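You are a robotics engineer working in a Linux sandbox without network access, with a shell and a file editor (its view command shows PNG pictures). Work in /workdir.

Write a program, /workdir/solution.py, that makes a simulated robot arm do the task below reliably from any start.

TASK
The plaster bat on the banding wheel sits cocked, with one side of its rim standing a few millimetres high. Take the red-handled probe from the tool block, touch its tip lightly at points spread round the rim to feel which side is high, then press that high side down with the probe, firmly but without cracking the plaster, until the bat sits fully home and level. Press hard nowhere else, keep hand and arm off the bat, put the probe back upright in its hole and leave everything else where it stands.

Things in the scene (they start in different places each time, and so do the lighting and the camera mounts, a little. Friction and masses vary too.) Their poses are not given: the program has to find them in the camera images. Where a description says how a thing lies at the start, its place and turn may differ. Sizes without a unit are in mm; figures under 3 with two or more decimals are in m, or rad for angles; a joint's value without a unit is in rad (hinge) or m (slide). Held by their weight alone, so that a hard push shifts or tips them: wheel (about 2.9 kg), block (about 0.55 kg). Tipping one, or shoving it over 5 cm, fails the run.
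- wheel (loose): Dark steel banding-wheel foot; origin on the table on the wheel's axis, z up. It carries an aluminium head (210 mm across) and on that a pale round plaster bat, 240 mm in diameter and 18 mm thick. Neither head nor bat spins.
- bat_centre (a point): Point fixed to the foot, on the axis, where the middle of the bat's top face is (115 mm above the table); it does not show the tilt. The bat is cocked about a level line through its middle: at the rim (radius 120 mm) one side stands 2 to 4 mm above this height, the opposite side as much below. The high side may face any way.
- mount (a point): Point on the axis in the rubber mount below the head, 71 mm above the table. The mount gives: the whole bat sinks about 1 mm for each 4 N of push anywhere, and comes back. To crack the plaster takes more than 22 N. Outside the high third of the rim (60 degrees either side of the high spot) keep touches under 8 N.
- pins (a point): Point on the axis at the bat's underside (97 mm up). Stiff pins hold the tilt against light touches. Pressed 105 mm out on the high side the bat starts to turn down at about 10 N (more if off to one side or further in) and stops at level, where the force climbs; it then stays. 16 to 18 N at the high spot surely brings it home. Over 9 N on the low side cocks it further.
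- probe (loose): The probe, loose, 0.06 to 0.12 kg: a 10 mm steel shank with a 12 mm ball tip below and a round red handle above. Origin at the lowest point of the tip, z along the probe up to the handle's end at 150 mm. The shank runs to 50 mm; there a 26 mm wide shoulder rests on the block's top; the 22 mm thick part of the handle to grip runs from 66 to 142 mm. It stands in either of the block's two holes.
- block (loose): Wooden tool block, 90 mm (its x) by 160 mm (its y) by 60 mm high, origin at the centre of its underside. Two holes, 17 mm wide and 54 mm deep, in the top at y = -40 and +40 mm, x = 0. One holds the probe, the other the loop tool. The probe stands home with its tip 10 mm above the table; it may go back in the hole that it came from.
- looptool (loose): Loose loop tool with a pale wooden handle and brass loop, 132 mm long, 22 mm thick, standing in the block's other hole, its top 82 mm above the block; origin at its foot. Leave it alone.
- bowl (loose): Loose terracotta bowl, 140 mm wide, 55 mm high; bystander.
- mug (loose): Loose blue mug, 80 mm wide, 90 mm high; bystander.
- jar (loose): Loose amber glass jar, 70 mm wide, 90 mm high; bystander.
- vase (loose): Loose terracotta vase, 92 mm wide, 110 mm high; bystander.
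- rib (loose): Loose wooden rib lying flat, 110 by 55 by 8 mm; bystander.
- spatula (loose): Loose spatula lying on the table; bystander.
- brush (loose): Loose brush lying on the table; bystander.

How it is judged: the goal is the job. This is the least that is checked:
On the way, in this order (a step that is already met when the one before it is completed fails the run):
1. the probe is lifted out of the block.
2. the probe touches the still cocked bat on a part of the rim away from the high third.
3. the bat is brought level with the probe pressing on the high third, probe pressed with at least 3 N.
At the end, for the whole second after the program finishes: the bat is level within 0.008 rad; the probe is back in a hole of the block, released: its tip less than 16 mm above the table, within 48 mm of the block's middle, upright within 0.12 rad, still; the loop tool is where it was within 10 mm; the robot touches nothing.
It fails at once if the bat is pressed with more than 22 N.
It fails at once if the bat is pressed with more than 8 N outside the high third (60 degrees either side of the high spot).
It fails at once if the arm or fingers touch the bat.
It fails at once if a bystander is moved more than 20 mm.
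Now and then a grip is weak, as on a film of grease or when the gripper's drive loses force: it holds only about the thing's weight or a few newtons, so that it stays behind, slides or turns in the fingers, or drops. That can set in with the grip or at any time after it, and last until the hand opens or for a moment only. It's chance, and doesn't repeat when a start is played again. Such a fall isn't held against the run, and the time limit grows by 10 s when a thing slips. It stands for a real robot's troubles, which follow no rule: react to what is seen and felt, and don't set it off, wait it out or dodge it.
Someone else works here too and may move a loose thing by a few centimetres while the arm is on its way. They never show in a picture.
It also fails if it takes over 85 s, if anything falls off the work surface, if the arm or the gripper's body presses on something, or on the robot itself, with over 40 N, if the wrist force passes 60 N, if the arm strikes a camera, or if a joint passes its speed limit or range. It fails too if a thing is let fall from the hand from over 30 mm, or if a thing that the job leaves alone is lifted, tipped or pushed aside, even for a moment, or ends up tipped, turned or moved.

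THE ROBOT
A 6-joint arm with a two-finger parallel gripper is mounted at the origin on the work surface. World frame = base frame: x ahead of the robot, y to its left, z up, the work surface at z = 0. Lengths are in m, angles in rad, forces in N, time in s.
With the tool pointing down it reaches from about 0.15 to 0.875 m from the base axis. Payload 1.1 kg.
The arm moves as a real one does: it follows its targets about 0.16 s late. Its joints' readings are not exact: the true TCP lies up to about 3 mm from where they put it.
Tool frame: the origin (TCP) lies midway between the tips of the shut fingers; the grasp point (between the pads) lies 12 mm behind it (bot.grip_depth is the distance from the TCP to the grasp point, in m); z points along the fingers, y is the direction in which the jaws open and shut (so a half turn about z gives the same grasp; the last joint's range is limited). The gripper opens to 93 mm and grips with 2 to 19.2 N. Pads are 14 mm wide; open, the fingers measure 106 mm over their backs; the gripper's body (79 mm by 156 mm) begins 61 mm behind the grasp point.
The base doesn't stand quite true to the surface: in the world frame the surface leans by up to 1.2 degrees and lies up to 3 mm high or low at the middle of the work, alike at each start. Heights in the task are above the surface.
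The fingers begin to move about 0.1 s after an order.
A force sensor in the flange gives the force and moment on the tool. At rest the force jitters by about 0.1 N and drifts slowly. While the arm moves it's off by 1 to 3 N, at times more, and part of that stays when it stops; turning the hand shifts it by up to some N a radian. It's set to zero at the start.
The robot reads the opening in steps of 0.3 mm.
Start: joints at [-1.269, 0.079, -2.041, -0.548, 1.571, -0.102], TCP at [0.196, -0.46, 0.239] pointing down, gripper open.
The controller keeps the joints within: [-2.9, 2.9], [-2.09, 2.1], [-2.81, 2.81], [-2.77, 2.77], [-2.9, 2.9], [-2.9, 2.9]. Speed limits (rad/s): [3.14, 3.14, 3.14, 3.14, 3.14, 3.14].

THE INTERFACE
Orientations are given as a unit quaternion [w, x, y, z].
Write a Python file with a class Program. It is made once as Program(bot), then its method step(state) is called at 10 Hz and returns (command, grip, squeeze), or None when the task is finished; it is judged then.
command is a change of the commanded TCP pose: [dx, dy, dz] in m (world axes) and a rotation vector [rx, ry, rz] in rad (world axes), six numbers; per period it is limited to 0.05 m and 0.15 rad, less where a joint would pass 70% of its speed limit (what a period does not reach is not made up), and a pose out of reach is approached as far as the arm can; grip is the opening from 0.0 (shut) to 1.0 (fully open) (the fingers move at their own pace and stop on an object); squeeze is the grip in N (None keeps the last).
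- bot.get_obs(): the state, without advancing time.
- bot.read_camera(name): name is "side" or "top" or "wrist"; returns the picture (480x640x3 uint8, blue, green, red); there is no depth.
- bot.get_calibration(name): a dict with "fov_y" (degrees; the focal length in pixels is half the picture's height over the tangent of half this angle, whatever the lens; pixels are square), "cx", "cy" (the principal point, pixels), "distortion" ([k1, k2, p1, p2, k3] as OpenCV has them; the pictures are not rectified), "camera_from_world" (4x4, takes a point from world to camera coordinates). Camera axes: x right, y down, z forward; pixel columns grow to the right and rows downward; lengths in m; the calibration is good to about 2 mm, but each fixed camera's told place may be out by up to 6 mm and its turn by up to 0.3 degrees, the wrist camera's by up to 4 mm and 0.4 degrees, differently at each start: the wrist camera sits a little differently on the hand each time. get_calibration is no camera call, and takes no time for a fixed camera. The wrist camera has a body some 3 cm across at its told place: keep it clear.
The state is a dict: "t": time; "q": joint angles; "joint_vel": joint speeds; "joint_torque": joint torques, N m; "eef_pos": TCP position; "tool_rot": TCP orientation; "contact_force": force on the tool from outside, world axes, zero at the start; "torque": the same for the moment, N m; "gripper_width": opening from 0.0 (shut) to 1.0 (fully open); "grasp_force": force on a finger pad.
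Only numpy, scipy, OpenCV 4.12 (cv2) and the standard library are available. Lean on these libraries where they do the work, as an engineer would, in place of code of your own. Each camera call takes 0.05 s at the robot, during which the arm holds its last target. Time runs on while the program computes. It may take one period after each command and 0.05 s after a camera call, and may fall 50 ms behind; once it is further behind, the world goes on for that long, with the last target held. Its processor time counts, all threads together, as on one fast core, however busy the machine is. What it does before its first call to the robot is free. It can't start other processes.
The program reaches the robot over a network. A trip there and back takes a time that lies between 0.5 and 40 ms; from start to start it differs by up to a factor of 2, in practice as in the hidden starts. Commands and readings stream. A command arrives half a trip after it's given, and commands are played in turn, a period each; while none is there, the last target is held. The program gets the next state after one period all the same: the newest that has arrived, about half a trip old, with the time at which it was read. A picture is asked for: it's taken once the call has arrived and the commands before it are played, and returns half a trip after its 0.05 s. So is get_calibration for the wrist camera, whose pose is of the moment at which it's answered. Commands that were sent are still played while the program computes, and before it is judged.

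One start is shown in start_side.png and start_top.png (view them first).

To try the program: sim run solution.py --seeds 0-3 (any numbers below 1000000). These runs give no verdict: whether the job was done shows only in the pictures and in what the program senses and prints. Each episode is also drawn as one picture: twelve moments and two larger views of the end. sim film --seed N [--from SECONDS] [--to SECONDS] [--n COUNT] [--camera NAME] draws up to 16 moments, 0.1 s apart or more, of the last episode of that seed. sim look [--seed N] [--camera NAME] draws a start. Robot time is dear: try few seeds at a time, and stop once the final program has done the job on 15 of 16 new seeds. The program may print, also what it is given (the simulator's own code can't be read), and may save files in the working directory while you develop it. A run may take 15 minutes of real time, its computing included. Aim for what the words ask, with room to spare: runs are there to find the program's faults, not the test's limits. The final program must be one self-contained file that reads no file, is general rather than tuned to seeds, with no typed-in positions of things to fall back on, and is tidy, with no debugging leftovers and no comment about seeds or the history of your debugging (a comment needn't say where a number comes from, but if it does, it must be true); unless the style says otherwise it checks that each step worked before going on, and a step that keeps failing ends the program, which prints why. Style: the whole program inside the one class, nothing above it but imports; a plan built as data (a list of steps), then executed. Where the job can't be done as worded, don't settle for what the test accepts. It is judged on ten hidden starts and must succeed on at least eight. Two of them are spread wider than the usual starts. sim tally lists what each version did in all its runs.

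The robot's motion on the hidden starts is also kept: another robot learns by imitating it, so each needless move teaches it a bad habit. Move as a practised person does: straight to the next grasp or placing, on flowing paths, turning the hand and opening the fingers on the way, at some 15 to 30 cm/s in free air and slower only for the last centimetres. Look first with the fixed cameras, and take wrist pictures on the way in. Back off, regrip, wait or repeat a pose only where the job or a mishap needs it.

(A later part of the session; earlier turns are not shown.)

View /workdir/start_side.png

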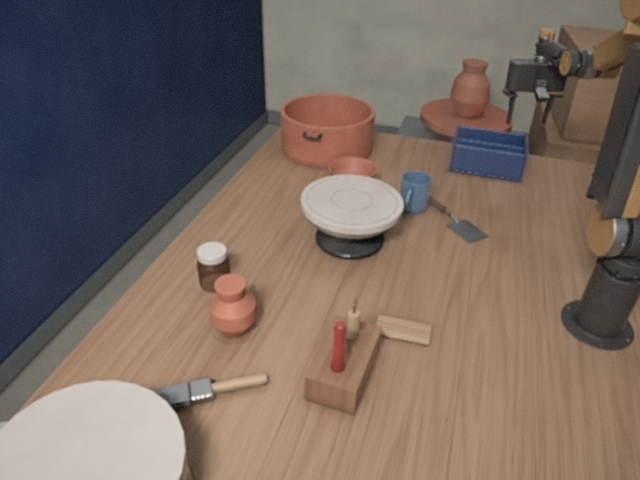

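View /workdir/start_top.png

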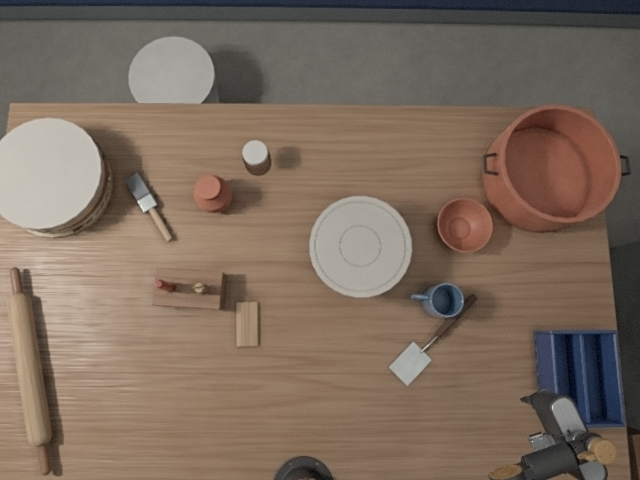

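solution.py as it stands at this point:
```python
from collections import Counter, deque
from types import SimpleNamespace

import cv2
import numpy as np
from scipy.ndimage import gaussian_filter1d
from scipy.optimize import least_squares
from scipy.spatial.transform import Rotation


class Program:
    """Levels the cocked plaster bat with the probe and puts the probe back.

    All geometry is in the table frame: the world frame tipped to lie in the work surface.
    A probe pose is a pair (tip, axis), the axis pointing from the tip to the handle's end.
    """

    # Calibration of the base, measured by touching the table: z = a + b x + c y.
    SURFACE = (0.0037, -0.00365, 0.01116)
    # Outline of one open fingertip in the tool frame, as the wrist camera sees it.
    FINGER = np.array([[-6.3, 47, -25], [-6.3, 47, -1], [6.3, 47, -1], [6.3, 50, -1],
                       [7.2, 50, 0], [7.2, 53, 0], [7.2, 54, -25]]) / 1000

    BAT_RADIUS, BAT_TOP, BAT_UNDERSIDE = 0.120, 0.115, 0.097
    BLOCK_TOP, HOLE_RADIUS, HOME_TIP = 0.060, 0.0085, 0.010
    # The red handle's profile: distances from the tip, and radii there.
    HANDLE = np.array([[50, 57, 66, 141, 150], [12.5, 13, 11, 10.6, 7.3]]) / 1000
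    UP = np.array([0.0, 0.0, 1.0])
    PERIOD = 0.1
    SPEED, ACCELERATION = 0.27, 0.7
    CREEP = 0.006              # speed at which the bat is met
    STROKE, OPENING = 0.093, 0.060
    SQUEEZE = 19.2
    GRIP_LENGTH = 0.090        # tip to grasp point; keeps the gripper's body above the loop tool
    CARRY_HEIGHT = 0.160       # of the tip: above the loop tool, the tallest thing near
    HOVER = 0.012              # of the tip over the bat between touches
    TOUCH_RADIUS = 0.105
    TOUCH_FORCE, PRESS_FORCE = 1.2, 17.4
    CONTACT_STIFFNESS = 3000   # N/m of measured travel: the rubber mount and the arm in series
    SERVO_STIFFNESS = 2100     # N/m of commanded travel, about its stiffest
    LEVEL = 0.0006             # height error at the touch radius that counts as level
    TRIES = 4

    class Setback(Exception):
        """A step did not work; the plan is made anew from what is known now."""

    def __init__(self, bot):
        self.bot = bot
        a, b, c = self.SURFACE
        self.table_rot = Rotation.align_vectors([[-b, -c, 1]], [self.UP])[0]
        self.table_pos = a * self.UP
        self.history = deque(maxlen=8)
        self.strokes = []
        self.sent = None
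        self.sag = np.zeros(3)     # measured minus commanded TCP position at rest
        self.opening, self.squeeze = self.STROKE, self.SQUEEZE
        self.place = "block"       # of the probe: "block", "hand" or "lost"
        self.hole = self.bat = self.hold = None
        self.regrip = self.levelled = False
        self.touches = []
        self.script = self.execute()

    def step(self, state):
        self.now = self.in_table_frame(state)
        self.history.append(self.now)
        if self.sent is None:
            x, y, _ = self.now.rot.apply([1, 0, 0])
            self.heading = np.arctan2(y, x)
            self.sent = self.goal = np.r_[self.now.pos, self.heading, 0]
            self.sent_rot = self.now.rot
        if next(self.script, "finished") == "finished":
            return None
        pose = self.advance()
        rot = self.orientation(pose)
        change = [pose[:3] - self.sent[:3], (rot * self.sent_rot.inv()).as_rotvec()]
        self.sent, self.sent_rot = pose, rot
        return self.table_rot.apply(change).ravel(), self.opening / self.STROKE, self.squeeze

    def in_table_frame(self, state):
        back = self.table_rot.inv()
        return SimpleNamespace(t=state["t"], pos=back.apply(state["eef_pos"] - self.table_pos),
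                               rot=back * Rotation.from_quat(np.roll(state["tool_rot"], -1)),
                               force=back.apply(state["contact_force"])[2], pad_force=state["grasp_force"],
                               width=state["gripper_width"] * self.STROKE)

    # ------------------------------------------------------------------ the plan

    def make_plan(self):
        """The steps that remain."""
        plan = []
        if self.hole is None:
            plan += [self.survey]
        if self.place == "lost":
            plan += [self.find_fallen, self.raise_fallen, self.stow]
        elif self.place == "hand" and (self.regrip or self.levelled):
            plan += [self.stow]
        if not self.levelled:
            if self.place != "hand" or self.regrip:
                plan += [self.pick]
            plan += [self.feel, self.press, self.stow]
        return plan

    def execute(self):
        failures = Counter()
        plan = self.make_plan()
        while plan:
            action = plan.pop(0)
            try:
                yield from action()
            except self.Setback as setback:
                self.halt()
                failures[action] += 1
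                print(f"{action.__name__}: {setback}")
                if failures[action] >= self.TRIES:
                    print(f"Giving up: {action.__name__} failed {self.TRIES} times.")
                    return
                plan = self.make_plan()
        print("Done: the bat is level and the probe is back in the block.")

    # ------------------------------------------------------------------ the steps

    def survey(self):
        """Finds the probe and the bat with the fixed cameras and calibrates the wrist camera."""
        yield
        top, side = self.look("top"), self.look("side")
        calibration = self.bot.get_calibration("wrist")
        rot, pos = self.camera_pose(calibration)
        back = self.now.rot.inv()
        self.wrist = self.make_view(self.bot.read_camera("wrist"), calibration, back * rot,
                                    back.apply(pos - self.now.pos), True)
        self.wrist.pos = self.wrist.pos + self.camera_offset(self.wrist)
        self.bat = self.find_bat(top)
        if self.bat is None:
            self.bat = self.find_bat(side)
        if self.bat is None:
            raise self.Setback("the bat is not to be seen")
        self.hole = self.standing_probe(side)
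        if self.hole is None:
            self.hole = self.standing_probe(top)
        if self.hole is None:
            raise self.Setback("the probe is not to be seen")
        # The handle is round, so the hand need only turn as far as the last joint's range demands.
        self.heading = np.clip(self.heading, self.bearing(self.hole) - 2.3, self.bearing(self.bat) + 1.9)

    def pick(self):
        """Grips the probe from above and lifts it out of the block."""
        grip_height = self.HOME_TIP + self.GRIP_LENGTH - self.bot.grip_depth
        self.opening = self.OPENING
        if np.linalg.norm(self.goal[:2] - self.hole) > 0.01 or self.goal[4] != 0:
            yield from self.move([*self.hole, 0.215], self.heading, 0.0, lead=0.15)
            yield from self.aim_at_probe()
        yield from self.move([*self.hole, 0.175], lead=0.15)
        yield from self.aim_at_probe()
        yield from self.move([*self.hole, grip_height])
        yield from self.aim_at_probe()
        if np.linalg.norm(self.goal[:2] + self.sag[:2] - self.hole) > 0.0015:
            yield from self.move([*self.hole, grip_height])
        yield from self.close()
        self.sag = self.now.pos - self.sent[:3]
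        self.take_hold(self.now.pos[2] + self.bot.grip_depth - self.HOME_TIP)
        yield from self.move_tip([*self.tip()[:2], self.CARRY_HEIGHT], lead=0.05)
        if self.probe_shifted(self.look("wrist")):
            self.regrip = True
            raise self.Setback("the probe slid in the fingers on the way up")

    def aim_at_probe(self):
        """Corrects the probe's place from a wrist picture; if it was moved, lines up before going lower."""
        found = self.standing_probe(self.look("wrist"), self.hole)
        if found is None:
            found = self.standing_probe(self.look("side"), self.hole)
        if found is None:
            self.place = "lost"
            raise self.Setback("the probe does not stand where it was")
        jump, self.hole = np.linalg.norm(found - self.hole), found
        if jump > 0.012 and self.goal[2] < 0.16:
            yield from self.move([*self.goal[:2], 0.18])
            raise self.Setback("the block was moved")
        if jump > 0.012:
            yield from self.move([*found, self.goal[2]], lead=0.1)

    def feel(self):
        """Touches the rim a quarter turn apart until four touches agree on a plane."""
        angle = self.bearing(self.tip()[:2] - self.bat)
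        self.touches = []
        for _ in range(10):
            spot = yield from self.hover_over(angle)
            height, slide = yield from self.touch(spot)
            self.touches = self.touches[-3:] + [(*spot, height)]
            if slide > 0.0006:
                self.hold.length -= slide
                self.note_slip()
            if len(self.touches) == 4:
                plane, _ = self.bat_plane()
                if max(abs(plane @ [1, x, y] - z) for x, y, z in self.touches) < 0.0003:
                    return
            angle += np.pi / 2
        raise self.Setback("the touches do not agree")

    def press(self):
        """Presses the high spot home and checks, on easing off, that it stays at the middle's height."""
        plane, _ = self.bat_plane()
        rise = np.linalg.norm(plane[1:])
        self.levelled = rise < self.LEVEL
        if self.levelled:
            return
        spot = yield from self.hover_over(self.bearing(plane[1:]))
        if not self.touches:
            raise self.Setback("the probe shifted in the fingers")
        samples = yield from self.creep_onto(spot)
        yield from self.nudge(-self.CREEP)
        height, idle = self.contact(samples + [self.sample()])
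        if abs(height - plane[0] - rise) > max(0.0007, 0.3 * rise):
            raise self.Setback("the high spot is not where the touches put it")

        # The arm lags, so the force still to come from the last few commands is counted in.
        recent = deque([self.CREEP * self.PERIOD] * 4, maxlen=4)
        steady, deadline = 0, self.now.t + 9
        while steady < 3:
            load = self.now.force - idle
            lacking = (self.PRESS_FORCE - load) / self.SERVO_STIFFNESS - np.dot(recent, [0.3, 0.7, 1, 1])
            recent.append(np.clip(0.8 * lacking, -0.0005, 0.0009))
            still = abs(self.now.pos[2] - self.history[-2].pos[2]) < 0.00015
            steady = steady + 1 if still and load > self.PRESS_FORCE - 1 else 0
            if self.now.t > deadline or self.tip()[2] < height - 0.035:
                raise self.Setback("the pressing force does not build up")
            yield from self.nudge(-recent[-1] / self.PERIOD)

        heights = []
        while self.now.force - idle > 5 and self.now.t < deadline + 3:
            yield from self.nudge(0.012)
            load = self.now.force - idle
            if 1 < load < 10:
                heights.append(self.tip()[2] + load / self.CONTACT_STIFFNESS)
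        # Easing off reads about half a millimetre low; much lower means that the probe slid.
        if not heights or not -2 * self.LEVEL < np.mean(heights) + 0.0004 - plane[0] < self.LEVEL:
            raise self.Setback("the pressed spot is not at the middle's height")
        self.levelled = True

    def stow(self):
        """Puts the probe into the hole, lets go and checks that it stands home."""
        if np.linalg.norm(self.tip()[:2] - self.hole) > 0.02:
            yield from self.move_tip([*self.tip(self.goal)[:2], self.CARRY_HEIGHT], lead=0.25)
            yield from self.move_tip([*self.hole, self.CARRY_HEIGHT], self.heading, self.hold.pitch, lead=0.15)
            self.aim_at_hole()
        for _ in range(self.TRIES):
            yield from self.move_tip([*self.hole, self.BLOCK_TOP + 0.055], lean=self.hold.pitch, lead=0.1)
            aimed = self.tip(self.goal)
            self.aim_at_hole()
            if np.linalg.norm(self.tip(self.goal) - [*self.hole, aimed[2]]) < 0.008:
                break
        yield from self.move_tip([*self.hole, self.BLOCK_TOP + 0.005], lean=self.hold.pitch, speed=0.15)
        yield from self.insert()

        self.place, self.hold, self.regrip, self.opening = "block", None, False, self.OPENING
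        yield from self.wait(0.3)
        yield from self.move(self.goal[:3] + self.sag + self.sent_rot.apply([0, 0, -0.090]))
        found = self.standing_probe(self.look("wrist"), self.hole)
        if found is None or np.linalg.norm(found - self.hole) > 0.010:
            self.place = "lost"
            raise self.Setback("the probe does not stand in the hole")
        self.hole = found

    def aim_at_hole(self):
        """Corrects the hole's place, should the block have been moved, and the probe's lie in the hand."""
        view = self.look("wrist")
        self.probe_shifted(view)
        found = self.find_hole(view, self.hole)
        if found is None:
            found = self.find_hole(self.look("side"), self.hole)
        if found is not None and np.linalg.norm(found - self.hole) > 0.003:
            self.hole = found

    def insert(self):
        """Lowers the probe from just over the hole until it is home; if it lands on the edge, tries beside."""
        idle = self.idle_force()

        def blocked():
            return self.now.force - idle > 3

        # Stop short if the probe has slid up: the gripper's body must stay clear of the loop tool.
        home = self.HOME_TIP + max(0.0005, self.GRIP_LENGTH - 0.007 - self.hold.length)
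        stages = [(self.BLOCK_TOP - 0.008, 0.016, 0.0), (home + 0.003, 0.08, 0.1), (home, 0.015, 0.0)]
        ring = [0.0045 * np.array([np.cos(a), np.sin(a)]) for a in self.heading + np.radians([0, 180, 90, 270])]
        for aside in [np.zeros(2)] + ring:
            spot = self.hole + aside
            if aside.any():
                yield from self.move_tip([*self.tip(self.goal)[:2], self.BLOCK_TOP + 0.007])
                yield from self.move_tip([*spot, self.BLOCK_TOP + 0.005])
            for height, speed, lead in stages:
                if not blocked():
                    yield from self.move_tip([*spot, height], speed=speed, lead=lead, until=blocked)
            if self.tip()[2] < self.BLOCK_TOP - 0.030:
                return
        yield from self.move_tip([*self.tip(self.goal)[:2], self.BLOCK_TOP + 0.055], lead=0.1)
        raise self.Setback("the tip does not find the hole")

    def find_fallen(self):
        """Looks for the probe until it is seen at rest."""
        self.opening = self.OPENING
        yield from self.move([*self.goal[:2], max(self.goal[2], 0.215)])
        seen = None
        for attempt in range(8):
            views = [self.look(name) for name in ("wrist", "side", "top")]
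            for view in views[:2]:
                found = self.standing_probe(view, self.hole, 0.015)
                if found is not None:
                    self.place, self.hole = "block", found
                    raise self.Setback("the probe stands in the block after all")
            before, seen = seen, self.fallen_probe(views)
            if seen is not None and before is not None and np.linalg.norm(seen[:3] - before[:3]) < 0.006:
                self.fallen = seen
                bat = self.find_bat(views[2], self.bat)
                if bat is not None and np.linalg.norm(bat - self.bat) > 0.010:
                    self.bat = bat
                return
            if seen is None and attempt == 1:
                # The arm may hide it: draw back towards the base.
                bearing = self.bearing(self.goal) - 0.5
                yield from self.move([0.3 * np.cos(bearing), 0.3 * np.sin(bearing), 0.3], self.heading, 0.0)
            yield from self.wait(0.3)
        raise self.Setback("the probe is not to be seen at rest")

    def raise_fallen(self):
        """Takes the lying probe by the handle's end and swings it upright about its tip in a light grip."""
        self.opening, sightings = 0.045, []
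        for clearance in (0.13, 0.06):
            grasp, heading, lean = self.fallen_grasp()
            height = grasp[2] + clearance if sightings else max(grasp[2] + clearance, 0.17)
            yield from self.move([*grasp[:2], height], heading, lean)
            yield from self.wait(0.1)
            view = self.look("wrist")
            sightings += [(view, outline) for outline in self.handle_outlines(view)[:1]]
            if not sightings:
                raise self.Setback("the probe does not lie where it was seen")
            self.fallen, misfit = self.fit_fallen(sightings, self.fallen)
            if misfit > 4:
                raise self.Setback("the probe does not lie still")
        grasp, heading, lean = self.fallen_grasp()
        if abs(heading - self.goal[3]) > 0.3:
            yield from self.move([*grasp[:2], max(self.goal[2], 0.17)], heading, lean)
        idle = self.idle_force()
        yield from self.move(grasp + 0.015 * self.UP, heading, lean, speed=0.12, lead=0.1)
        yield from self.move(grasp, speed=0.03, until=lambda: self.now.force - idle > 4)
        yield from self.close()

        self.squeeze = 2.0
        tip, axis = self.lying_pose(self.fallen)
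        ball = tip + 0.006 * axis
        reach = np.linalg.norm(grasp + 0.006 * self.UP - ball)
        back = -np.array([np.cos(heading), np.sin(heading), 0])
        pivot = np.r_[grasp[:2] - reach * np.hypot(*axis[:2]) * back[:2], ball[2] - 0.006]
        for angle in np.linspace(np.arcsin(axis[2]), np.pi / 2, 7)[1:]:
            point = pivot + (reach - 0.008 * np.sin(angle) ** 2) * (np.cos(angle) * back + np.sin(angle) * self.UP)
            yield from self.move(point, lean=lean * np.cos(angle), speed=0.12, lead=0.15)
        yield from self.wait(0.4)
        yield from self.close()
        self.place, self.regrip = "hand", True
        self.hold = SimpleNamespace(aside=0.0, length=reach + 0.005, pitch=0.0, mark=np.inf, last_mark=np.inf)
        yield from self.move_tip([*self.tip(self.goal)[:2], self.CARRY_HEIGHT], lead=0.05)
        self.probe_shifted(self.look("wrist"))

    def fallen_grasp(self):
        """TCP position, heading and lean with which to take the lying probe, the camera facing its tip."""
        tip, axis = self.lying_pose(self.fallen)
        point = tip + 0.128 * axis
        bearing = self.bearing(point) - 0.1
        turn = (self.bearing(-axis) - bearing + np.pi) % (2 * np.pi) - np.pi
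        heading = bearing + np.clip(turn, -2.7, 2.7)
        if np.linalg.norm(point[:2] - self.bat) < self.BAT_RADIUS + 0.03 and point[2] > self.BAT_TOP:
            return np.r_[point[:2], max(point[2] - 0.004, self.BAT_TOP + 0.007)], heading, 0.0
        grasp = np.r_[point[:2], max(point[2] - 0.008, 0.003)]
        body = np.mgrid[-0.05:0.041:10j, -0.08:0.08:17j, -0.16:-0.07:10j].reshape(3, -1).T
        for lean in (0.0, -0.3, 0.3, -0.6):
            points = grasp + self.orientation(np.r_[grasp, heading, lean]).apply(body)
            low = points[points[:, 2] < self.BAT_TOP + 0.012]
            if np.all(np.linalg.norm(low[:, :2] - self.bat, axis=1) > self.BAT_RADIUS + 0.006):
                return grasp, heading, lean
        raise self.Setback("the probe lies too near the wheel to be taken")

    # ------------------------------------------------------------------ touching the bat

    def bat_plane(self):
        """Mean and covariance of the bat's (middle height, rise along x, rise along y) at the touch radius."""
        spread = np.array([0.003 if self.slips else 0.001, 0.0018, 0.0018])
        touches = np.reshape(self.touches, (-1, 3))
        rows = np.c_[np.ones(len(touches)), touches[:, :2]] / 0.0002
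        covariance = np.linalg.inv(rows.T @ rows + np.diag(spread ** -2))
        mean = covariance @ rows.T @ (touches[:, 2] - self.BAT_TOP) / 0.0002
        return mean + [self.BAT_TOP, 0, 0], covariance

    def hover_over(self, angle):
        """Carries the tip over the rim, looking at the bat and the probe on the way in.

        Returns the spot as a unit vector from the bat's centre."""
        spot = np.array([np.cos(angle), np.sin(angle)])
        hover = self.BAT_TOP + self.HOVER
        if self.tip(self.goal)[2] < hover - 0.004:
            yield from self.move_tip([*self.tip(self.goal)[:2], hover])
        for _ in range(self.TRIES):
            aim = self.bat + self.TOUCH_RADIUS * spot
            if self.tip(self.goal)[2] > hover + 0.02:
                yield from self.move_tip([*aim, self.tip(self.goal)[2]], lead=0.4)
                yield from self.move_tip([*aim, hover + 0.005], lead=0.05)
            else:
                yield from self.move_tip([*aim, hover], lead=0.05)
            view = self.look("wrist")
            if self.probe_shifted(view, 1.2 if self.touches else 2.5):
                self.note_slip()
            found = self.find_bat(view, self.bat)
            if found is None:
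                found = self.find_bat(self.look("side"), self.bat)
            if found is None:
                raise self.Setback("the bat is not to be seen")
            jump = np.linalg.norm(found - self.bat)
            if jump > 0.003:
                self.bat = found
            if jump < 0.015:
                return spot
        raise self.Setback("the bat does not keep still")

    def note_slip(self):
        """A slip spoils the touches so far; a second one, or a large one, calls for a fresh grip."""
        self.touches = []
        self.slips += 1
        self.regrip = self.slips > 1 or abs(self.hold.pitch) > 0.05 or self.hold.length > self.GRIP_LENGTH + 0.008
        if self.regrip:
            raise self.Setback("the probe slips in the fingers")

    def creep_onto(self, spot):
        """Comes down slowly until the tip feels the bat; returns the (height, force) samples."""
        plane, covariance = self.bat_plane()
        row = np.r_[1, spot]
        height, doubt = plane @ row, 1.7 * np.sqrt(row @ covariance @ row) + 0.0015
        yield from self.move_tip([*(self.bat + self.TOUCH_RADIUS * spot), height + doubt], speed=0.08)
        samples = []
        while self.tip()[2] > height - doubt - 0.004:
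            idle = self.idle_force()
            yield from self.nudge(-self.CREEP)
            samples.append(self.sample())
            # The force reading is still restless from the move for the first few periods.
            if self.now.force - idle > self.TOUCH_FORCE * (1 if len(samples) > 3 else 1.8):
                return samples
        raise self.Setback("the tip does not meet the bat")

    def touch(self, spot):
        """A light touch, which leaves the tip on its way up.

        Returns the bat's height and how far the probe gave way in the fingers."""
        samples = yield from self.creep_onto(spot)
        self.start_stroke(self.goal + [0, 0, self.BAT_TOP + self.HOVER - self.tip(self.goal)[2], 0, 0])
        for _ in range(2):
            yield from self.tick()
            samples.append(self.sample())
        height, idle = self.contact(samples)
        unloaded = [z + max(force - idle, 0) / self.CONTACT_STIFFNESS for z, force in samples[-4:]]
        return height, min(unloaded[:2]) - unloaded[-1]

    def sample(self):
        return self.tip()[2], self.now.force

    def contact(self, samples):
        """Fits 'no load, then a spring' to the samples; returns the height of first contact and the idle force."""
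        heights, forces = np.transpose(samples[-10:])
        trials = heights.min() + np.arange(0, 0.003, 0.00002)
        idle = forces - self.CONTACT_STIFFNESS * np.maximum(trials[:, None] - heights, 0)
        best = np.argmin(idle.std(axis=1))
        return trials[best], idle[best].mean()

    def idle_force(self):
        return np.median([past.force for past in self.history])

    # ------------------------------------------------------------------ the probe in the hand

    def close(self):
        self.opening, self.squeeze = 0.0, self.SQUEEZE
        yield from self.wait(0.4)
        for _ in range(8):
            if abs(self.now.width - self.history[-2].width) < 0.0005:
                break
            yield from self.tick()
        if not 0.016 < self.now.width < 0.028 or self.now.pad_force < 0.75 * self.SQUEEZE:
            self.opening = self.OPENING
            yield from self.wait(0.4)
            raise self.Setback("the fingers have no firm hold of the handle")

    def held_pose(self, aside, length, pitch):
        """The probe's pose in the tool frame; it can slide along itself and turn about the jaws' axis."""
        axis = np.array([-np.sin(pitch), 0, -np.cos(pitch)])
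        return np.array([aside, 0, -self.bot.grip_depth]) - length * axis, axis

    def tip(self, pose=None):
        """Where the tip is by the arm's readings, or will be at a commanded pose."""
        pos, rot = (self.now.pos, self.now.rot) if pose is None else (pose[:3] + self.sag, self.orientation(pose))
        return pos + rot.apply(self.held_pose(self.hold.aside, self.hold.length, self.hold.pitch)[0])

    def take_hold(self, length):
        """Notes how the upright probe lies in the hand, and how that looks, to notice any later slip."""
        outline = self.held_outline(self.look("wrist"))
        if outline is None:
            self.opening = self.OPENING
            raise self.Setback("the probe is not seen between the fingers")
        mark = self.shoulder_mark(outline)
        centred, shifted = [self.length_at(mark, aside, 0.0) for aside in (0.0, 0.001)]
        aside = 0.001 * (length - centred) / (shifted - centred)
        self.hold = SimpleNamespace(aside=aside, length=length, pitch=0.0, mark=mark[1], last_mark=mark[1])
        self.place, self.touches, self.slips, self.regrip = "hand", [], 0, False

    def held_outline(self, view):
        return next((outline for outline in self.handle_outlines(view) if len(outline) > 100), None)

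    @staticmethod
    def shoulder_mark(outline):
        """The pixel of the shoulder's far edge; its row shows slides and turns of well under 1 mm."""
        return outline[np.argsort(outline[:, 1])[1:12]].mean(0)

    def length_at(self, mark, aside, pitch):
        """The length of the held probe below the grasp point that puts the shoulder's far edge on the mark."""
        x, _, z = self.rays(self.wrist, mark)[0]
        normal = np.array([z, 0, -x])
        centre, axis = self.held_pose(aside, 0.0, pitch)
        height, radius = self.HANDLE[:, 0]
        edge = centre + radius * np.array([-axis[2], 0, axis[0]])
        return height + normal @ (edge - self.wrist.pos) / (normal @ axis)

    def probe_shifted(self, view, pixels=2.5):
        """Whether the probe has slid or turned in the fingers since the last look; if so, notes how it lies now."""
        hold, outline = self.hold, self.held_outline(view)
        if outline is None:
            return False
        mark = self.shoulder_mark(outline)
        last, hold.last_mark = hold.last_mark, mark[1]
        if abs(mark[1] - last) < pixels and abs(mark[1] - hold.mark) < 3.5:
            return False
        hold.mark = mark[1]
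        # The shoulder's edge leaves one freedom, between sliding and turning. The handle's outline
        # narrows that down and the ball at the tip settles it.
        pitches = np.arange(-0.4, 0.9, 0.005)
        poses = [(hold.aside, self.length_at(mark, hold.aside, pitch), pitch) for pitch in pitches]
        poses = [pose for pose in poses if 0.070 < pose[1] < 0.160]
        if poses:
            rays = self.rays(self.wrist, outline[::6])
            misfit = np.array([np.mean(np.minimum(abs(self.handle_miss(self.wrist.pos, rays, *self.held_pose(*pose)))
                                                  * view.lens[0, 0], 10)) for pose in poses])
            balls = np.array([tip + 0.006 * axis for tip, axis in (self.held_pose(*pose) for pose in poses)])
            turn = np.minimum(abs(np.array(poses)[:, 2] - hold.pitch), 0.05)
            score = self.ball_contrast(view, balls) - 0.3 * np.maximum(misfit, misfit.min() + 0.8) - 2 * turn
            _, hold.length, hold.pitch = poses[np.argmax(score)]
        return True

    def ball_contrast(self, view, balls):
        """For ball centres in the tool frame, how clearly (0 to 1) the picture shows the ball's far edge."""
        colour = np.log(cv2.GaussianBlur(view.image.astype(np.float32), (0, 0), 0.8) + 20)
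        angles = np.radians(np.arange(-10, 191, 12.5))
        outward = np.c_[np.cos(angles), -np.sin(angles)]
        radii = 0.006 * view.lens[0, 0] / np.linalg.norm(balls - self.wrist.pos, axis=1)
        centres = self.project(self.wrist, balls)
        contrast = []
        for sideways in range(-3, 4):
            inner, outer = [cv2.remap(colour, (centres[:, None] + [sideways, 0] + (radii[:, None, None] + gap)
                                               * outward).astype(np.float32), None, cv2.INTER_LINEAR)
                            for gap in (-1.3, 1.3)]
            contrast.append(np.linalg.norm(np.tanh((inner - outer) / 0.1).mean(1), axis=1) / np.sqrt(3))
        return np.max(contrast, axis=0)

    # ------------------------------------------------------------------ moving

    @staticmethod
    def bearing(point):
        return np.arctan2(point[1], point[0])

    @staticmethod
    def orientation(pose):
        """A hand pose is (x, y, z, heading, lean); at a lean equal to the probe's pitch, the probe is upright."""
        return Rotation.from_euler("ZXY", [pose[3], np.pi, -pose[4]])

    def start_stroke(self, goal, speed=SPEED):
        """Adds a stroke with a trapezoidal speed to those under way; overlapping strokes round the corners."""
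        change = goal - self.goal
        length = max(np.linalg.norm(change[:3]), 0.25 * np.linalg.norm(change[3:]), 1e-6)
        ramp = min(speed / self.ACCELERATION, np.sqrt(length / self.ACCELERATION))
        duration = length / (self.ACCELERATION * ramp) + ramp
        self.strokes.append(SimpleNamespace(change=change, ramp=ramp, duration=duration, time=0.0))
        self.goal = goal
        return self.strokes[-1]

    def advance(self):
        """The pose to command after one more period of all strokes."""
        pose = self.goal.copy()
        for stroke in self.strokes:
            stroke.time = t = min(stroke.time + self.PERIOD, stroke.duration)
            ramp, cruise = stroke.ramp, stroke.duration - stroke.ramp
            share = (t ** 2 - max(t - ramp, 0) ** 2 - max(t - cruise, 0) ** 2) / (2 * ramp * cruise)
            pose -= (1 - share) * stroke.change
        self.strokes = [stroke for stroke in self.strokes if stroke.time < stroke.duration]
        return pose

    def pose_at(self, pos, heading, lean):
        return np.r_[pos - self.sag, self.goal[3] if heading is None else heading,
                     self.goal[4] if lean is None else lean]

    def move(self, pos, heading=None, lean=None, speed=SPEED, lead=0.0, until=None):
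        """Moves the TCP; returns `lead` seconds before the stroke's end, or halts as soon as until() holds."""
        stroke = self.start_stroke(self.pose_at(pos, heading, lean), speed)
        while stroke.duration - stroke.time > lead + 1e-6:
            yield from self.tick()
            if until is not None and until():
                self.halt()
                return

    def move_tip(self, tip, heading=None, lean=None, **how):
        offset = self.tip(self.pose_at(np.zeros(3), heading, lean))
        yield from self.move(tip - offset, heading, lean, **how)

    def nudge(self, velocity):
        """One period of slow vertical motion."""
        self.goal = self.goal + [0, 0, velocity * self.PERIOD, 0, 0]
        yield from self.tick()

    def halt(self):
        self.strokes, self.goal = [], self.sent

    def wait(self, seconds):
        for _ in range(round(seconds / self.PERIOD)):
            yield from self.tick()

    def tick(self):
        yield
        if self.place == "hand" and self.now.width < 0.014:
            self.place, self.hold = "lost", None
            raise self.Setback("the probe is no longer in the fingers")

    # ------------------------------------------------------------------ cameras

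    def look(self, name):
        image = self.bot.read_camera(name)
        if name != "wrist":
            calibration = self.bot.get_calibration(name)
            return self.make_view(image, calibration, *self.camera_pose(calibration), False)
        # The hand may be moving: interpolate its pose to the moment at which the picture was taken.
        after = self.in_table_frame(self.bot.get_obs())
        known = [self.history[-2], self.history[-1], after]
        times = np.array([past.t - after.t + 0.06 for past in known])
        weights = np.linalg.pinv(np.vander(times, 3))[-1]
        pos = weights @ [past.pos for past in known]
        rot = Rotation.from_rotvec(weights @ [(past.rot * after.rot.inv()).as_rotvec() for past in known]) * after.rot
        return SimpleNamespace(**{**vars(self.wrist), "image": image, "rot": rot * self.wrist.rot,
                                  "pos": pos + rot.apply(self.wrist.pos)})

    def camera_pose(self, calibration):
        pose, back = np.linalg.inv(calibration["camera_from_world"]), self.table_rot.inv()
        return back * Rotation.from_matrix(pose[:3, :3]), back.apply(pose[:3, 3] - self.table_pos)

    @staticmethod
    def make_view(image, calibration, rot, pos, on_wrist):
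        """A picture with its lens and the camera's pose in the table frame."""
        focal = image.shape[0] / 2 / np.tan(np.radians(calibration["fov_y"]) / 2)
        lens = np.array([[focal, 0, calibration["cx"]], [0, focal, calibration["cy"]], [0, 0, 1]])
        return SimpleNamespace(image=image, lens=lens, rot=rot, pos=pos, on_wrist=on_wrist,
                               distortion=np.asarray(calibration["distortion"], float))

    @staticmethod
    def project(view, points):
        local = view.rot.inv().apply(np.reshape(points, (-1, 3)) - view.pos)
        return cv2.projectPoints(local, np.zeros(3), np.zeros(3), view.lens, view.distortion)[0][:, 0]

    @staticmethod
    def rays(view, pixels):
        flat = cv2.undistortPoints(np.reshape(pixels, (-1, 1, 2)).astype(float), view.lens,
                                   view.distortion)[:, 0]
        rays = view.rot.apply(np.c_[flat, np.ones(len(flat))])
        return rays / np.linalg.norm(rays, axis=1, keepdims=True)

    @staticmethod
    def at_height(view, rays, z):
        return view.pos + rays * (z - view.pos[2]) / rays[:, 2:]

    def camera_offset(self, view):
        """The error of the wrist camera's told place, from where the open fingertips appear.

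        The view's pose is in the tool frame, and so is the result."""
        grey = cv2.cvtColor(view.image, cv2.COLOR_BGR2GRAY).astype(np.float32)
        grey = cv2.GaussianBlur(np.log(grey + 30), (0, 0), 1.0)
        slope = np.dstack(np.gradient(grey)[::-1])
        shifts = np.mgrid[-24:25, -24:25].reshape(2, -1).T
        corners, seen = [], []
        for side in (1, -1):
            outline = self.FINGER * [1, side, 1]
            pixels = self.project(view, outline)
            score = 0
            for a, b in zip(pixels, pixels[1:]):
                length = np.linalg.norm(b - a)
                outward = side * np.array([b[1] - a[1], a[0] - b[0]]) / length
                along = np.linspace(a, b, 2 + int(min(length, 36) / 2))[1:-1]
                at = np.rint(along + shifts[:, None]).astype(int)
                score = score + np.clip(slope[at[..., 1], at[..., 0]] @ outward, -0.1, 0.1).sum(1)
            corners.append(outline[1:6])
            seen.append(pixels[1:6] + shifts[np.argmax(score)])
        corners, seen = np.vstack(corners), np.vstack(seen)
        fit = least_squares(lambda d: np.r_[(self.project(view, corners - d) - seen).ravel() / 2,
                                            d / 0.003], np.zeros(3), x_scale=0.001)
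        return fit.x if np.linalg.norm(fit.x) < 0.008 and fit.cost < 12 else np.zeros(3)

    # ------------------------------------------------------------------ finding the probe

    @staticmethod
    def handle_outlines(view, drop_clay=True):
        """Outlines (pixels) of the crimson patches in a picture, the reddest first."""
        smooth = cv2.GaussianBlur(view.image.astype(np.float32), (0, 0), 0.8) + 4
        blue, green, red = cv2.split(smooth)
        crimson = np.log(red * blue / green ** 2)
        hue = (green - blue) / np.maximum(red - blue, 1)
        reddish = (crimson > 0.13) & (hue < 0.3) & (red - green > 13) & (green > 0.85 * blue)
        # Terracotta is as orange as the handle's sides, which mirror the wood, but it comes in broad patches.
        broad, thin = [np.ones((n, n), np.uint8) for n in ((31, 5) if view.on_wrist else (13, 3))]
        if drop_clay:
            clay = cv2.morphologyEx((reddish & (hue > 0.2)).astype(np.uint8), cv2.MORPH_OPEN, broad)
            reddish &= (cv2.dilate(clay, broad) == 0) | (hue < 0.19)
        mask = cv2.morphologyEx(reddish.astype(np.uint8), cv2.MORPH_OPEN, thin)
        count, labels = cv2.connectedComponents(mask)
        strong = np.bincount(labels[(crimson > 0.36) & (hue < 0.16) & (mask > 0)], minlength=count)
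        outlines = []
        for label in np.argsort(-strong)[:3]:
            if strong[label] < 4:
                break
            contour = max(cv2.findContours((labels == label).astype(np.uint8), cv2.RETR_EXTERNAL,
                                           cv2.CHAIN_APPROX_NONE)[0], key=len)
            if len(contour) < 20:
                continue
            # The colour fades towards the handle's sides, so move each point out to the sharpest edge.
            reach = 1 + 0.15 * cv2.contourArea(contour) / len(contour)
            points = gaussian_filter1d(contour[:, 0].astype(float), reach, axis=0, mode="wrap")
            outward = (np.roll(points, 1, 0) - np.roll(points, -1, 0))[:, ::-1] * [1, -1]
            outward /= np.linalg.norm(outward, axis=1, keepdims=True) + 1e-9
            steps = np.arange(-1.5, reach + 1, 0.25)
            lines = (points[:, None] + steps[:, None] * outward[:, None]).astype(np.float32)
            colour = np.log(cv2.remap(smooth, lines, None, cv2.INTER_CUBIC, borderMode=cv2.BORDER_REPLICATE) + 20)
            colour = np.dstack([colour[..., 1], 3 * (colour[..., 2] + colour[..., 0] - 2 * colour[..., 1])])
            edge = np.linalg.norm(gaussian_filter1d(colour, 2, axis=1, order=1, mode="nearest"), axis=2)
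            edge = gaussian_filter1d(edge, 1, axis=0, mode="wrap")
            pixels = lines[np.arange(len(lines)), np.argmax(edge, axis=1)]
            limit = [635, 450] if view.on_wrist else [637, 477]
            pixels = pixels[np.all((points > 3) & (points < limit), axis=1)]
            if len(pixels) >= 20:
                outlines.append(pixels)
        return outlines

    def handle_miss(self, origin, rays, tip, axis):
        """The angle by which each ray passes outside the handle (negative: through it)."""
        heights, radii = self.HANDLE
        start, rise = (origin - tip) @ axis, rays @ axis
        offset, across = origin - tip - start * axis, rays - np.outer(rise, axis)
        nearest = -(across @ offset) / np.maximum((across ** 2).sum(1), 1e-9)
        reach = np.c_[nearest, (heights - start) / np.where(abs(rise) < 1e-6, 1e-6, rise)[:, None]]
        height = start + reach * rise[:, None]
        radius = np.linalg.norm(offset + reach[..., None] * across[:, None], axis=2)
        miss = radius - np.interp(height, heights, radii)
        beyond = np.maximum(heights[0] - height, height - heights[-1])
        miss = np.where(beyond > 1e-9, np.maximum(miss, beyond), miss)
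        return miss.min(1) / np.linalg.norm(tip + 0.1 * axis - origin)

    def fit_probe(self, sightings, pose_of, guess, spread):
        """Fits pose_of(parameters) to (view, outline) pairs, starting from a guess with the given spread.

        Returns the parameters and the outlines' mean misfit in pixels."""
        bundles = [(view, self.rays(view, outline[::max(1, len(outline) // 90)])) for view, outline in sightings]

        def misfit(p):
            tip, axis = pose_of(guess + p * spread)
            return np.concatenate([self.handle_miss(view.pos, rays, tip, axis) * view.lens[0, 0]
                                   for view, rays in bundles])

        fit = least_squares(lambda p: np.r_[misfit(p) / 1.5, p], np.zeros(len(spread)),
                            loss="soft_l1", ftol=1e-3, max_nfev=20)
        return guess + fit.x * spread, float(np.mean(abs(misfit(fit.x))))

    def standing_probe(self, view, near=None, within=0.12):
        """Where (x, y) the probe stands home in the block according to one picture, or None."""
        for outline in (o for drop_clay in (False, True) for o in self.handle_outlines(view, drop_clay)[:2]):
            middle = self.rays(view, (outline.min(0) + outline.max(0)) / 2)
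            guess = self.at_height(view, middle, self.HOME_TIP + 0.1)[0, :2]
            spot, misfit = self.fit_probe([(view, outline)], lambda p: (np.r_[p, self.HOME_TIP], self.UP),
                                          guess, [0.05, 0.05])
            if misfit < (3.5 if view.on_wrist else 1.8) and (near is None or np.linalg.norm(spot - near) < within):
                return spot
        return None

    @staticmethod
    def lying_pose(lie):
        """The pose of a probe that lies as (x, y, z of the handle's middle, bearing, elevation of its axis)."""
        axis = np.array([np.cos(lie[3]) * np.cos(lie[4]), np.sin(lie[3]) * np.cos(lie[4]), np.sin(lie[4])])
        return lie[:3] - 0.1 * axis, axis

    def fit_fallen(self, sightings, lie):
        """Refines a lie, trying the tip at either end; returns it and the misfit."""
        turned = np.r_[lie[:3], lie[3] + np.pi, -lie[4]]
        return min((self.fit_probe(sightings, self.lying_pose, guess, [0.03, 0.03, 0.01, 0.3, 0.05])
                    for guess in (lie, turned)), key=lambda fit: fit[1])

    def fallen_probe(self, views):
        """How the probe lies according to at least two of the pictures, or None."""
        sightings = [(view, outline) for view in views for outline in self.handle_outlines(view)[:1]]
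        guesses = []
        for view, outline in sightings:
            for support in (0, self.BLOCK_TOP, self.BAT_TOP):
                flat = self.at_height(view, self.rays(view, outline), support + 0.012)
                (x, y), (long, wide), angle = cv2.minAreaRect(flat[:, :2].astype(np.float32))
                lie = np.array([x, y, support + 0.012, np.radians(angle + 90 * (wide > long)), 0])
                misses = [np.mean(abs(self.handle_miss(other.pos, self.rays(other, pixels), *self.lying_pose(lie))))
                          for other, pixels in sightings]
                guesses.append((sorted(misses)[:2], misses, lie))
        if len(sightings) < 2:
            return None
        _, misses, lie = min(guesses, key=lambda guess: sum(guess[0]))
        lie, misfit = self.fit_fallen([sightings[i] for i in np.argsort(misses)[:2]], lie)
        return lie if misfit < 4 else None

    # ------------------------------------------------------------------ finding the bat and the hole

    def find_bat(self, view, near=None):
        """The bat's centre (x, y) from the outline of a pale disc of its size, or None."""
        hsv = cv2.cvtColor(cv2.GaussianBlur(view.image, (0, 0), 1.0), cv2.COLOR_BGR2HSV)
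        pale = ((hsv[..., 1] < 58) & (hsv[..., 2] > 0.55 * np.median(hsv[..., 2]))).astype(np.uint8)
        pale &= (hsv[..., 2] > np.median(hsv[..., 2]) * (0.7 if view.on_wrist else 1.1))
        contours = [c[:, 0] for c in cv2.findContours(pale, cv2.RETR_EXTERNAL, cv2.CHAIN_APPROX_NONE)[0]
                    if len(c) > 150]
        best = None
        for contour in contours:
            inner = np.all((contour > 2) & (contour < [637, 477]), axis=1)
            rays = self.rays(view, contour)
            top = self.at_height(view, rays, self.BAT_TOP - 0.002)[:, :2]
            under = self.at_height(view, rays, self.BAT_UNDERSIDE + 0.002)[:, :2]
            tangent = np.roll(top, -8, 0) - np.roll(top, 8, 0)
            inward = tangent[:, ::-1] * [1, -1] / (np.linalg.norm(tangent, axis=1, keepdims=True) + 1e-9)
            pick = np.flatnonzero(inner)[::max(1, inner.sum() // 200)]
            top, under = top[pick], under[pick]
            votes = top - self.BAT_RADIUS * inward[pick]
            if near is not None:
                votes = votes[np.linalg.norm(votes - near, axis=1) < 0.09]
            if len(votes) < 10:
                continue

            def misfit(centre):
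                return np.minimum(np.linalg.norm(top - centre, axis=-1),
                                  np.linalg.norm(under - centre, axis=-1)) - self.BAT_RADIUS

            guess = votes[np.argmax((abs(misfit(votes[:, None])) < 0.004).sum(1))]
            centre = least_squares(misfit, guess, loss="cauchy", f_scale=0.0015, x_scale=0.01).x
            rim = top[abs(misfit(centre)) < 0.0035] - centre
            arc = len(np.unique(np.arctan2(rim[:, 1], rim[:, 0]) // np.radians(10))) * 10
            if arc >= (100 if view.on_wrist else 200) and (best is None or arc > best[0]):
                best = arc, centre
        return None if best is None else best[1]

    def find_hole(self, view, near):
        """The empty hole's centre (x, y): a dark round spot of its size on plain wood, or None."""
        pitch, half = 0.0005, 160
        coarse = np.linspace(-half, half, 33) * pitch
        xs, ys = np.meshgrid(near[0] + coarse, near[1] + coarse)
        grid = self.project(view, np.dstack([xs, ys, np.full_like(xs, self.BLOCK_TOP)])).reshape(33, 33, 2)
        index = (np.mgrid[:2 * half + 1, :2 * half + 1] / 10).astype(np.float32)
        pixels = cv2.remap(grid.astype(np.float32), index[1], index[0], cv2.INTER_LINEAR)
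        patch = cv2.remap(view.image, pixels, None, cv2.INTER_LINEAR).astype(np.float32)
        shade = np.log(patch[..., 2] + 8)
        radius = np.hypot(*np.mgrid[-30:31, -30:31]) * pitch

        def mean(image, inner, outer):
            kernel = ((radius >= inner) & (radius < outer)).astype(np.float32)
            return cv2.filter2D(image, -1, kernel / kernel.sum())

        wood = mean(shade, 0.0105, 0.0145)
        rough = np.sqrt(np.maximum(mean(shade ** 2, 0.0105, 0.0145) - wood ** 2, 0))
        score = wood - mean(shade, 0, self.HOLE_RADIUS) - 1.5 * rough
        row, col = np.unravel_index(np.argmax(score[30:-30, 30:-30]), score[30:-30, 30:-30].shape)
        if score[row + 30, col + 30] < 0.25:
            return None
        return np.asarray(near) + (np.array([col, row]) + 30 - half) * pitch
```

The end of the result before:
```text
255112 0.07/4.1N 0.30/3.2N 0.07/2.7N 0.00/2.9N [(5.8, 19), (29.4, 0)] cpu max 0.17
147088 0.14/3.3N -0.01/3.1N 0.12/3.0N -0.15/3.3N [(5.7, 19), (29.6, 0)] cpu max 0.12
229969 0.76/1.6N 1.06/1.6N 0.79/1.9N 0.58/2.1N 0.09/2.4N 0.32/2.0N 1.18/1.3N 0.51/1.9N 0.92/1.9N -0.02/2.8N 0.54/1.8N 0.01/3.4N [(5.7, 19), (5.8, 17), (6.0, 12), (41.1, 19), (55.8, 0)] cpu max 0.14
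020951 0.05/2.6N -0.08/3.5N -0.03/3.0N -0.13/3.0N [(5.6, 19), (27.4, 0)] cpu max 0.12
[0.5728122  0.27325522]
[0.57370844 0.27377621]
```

```bash
cd /workdir; python3 - <<'E'
s=open('solution.py').read()
s=s.replace("if slide > 0.0006:","if slide > 0.0005:")
s=s.replace('''            plan += [self.find_fallen, self.raise_fallen, self.stow]
''','''            plan += [self.find_fallen, self.raise_fallen, self.stow]
''').replace('''            plan += [self.feel, self.press, self.stow]
        return plan''','''            plan += [self.feel, self.press, self.stow]
        return plan + [self.withdraw]''')
a=s.index("        if np.linalg.norm(self.goal[:2] - self.hole) > 0.01 or");b=s.index("        yield from self.move([*self.hole, grip_height])\n        yield from self.aim")
s=s[:a]+'''        if self.goal[4] != 0:
            yield from self.move(self.goal[:3] + self.sent_rot.apply([0, 0, -0.045]), lead=0.15)
        if np.linalg.norm(self.goal[:2] - self.hole) > 0.012 or self.goal[2] > 0.2:
            yield from self.move([*self.hole, 0.215], self.heading, 0.0, lead=0.15)
            yield from self.aim_at_probe()
            yield from self.move([*self.hole, 0.175], lead=0.15)
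            yield from self.aim_at_probe()
'''+s[b:].replace("yield from self.move([*self.hole, grip_height])\n        yield from self.aim","yield from self.move([*self.hole, grip_height], self.heading, 0.0)\n        yield from self.aim",1)
s=s.replace('''self.CARRY_HEIGHT], lead=0.05)
        if self.probe_shifted(self.look("wrist")):
            self.regrip = True
            raise self.Setback("the probe slid in the fingers on the way up")''','''self.CARRY_HEIGHT], lead=0.05, until=self.grip_is_weak)
        if self.probe_shifted(self.look("wrist")) or self.grip_is_weak():
            self.regrip = True
            raise self.Setback("the grip gives way on the way up")''')
s=s.replace('''yield from self.move([*self.goal[:2], 0.18])''','''yield from self.move([*self.goal[:2], 0.215], lead=0.15)''')
a=s.index("    def stow(self):");b=s.index("    def aim_at_hole")
s=s[:a]+'''    def stow(self):
        """Puts the probe into the hole and lets go."""
        if np.linalg.norm(self.tip()[:2] - self.hole) > 0.02:
            yield from self.move_tip([*self.tip(self.goal)[:2], self.CARRY_HEIGHT], lead=0.25)
            yield from self.move_tip([*self.hole, self.CARRY_HEIGHT], self.heading, self.upright_lean(), lead=0.15)
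            self.aim_at_hole()
        if self.tip(self.goal)[2] > self.BLOCK_TOP + 0.05:
            for _ in range(self.TRIES):
                yield from self.move_tip([*self.hole, self.BLOCK_TOP + 0.055], self.heading, self.upright_lean(), lead=0.1)
                self.aim_at_hole()
                if np.linalg.norm(self.tip(self.goal)[:2] - self.hole) < 0.008:
                    break
        if self.tip(self.goal)[2] > self.BLOCK_TOP:
            yield from self.move_tip([*self.hole, self.BLOCK_TOP + 0.006], lean=self.upright_lean(), speed=0.15)
        yield from self.insert()
        self.place, self.hold, self.regrip, self.opening = "block", None, False, self.OPENING
        yield from self.wait(0.3)

    def withdraw(self):
        """Draws the hand off the probe and checks that it stands home."""
        yield from self.move(self.goal[:3] + self.sag + self.sent_rot.apply([0, 0, -0.090]))
        if all(self.standing_probe(self.look(name), self.hole, 0.015) is None for name in ("wrist", "side")):
            self.place = "lost"
            raise self.Setback("the probe does not stand in the hole")

    def upright_lean(self):
        """The lean of the hand that holds the probe upright; the hole's play takes up a slight pitch."""
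        return self.hold.pitch if abs(self.hold.pitch) > 0.025 else 0.0

'''+s[b:]
s=s.replace("                if not blocked():\n","                if not blocked() and self.tip(self.goal)[2] > height:\n")
s=s.replace('''        self.regrip = self.slips > 1 or abs(self.hold.pitch) > 0.05 or self.hold.length > self.GRIP_LENGTH + 0.008
''','''        self.regrip = (self.slips > 1 or self.grip_is_weak() or abs(self.hold.pitch) > 0.05
                       or self.hold.length > self.GRIP_LENGTH + 0.008)
''')
s=s.replace("or self.now.pad_force < 0.75 * self.SQUEEZE:","or self.grip_is_weak():")
s=s.replace('''    def held_pose(''','''    def grip_is_weak(self):
        return self.now.pad_force < 0.75 * self.SQUEEZE

    def held_pose(''')
open('solution.py','w').write(s)
w=open('dev/wrap.py').read()
w=w.replace("'insert')","'insert','withdraw')")
open('dev/wrap.py','w').write(w)
E
cat > dev/lay.py <<'E'

Wrapped=Program
class Program(Wrapped):
    WHERE='table'
    def feel(s):
        s.levelled=True
        if s.WHERE=='table':
            d=s.hole-s.bat;p=s.bat+d*0.56+[-0.07,0];z=0.001
        else: p=s.bat;z=0.117
        yield from s.move_tip([*p,0.16],lead=.1)
        yield from s.move_tip([*p,z+.006]);yield from s.move_tip([*p,z],speed=.015)
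        yield from s.wait(.3)
        s.place,s.hold,s.opening='lost',None,.08
        yield from s.wait(.2)
        raise s.Setback('laid down')
E
touch dev/SAVEALL; cat solution.py dev/wrap.py dev/lay.py > dev/try_lay.py; time sim run dev/try_lay.py --seeds 6-9
```

```text
seed 6: ran (38.89 s, 0.63 s of it while the program computed)
  peaks (forces smoothed over 0.04 s; joint_speed as a share of its limit): {'wrist_N': 23.03, 'joint_speed': 0.38}
  printed:
    id 674014
    feel: laid down
    raise_fallen: the probe does not lie still
    raise_fallen: the fingers have no firm hold of the handle
    Done: the bat is level and the probe is back in the block.
    plane []
seed 7: ran (15.94 s, 0.65 s of it while the program computed)
  peaks (forces smoothed over 0.04 s; joint_speed as a share of its limit): {'wrist_N': 23.59, 'joint_speed': 0.29}
  printed:
    id 237976
    feel: laid down
    raise_fallen: the probe lies too near the wheel to be taken
    raise_fallen: the probe lies too near the wheel to be taken
    raise_fallen: the probe lies too near the wheel to be taken
    raise_fallen: the probe lies too near the wheel to be taken
    Giving up: raise_fallen failed 4 times.
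    plane []
seed 8: ran (28.02 s, 0.36 s of it while the program computed)
  peaks (forces smoothed over 0.04 s; joint_speed as a share of its limit): {'wrist_N': 28.37, 'joint_speed': 0.3}
  printed:
    id 448309
    feel: laid down
    Done: the bat is level and the probe is back in the block.
    plane []
seed 9: ran (23.04 s, 0.11 s of it while the program computed)
  peaks (forces smoothed over 0.04 s; joint_speed as a share of its limit): {'wrist_N': 4.48, 'joint_speed': 0.29}
  printed:
    id 323213
    pick: the grip gives way on the way up
    pick: the grip gives way on the way up
    pick: the grip gives way on the way up
    pick: the grip gives way on the way up
    Giving up: pick failed 4 times.
    plane []
seed 6 drawn, picture: /workdir/pics/film_23_6.png
seed 7 drawn, picture: /workdir/pics/film_23_7.png
seed 8 drawn, picture: /workdir/pics/film_23_8.png
seed 9 drawn, picture: /workdir/pics/film_23_9.png
4 run

real	2m22.057s
user	0m0.056s
sys	0m0.022s
```

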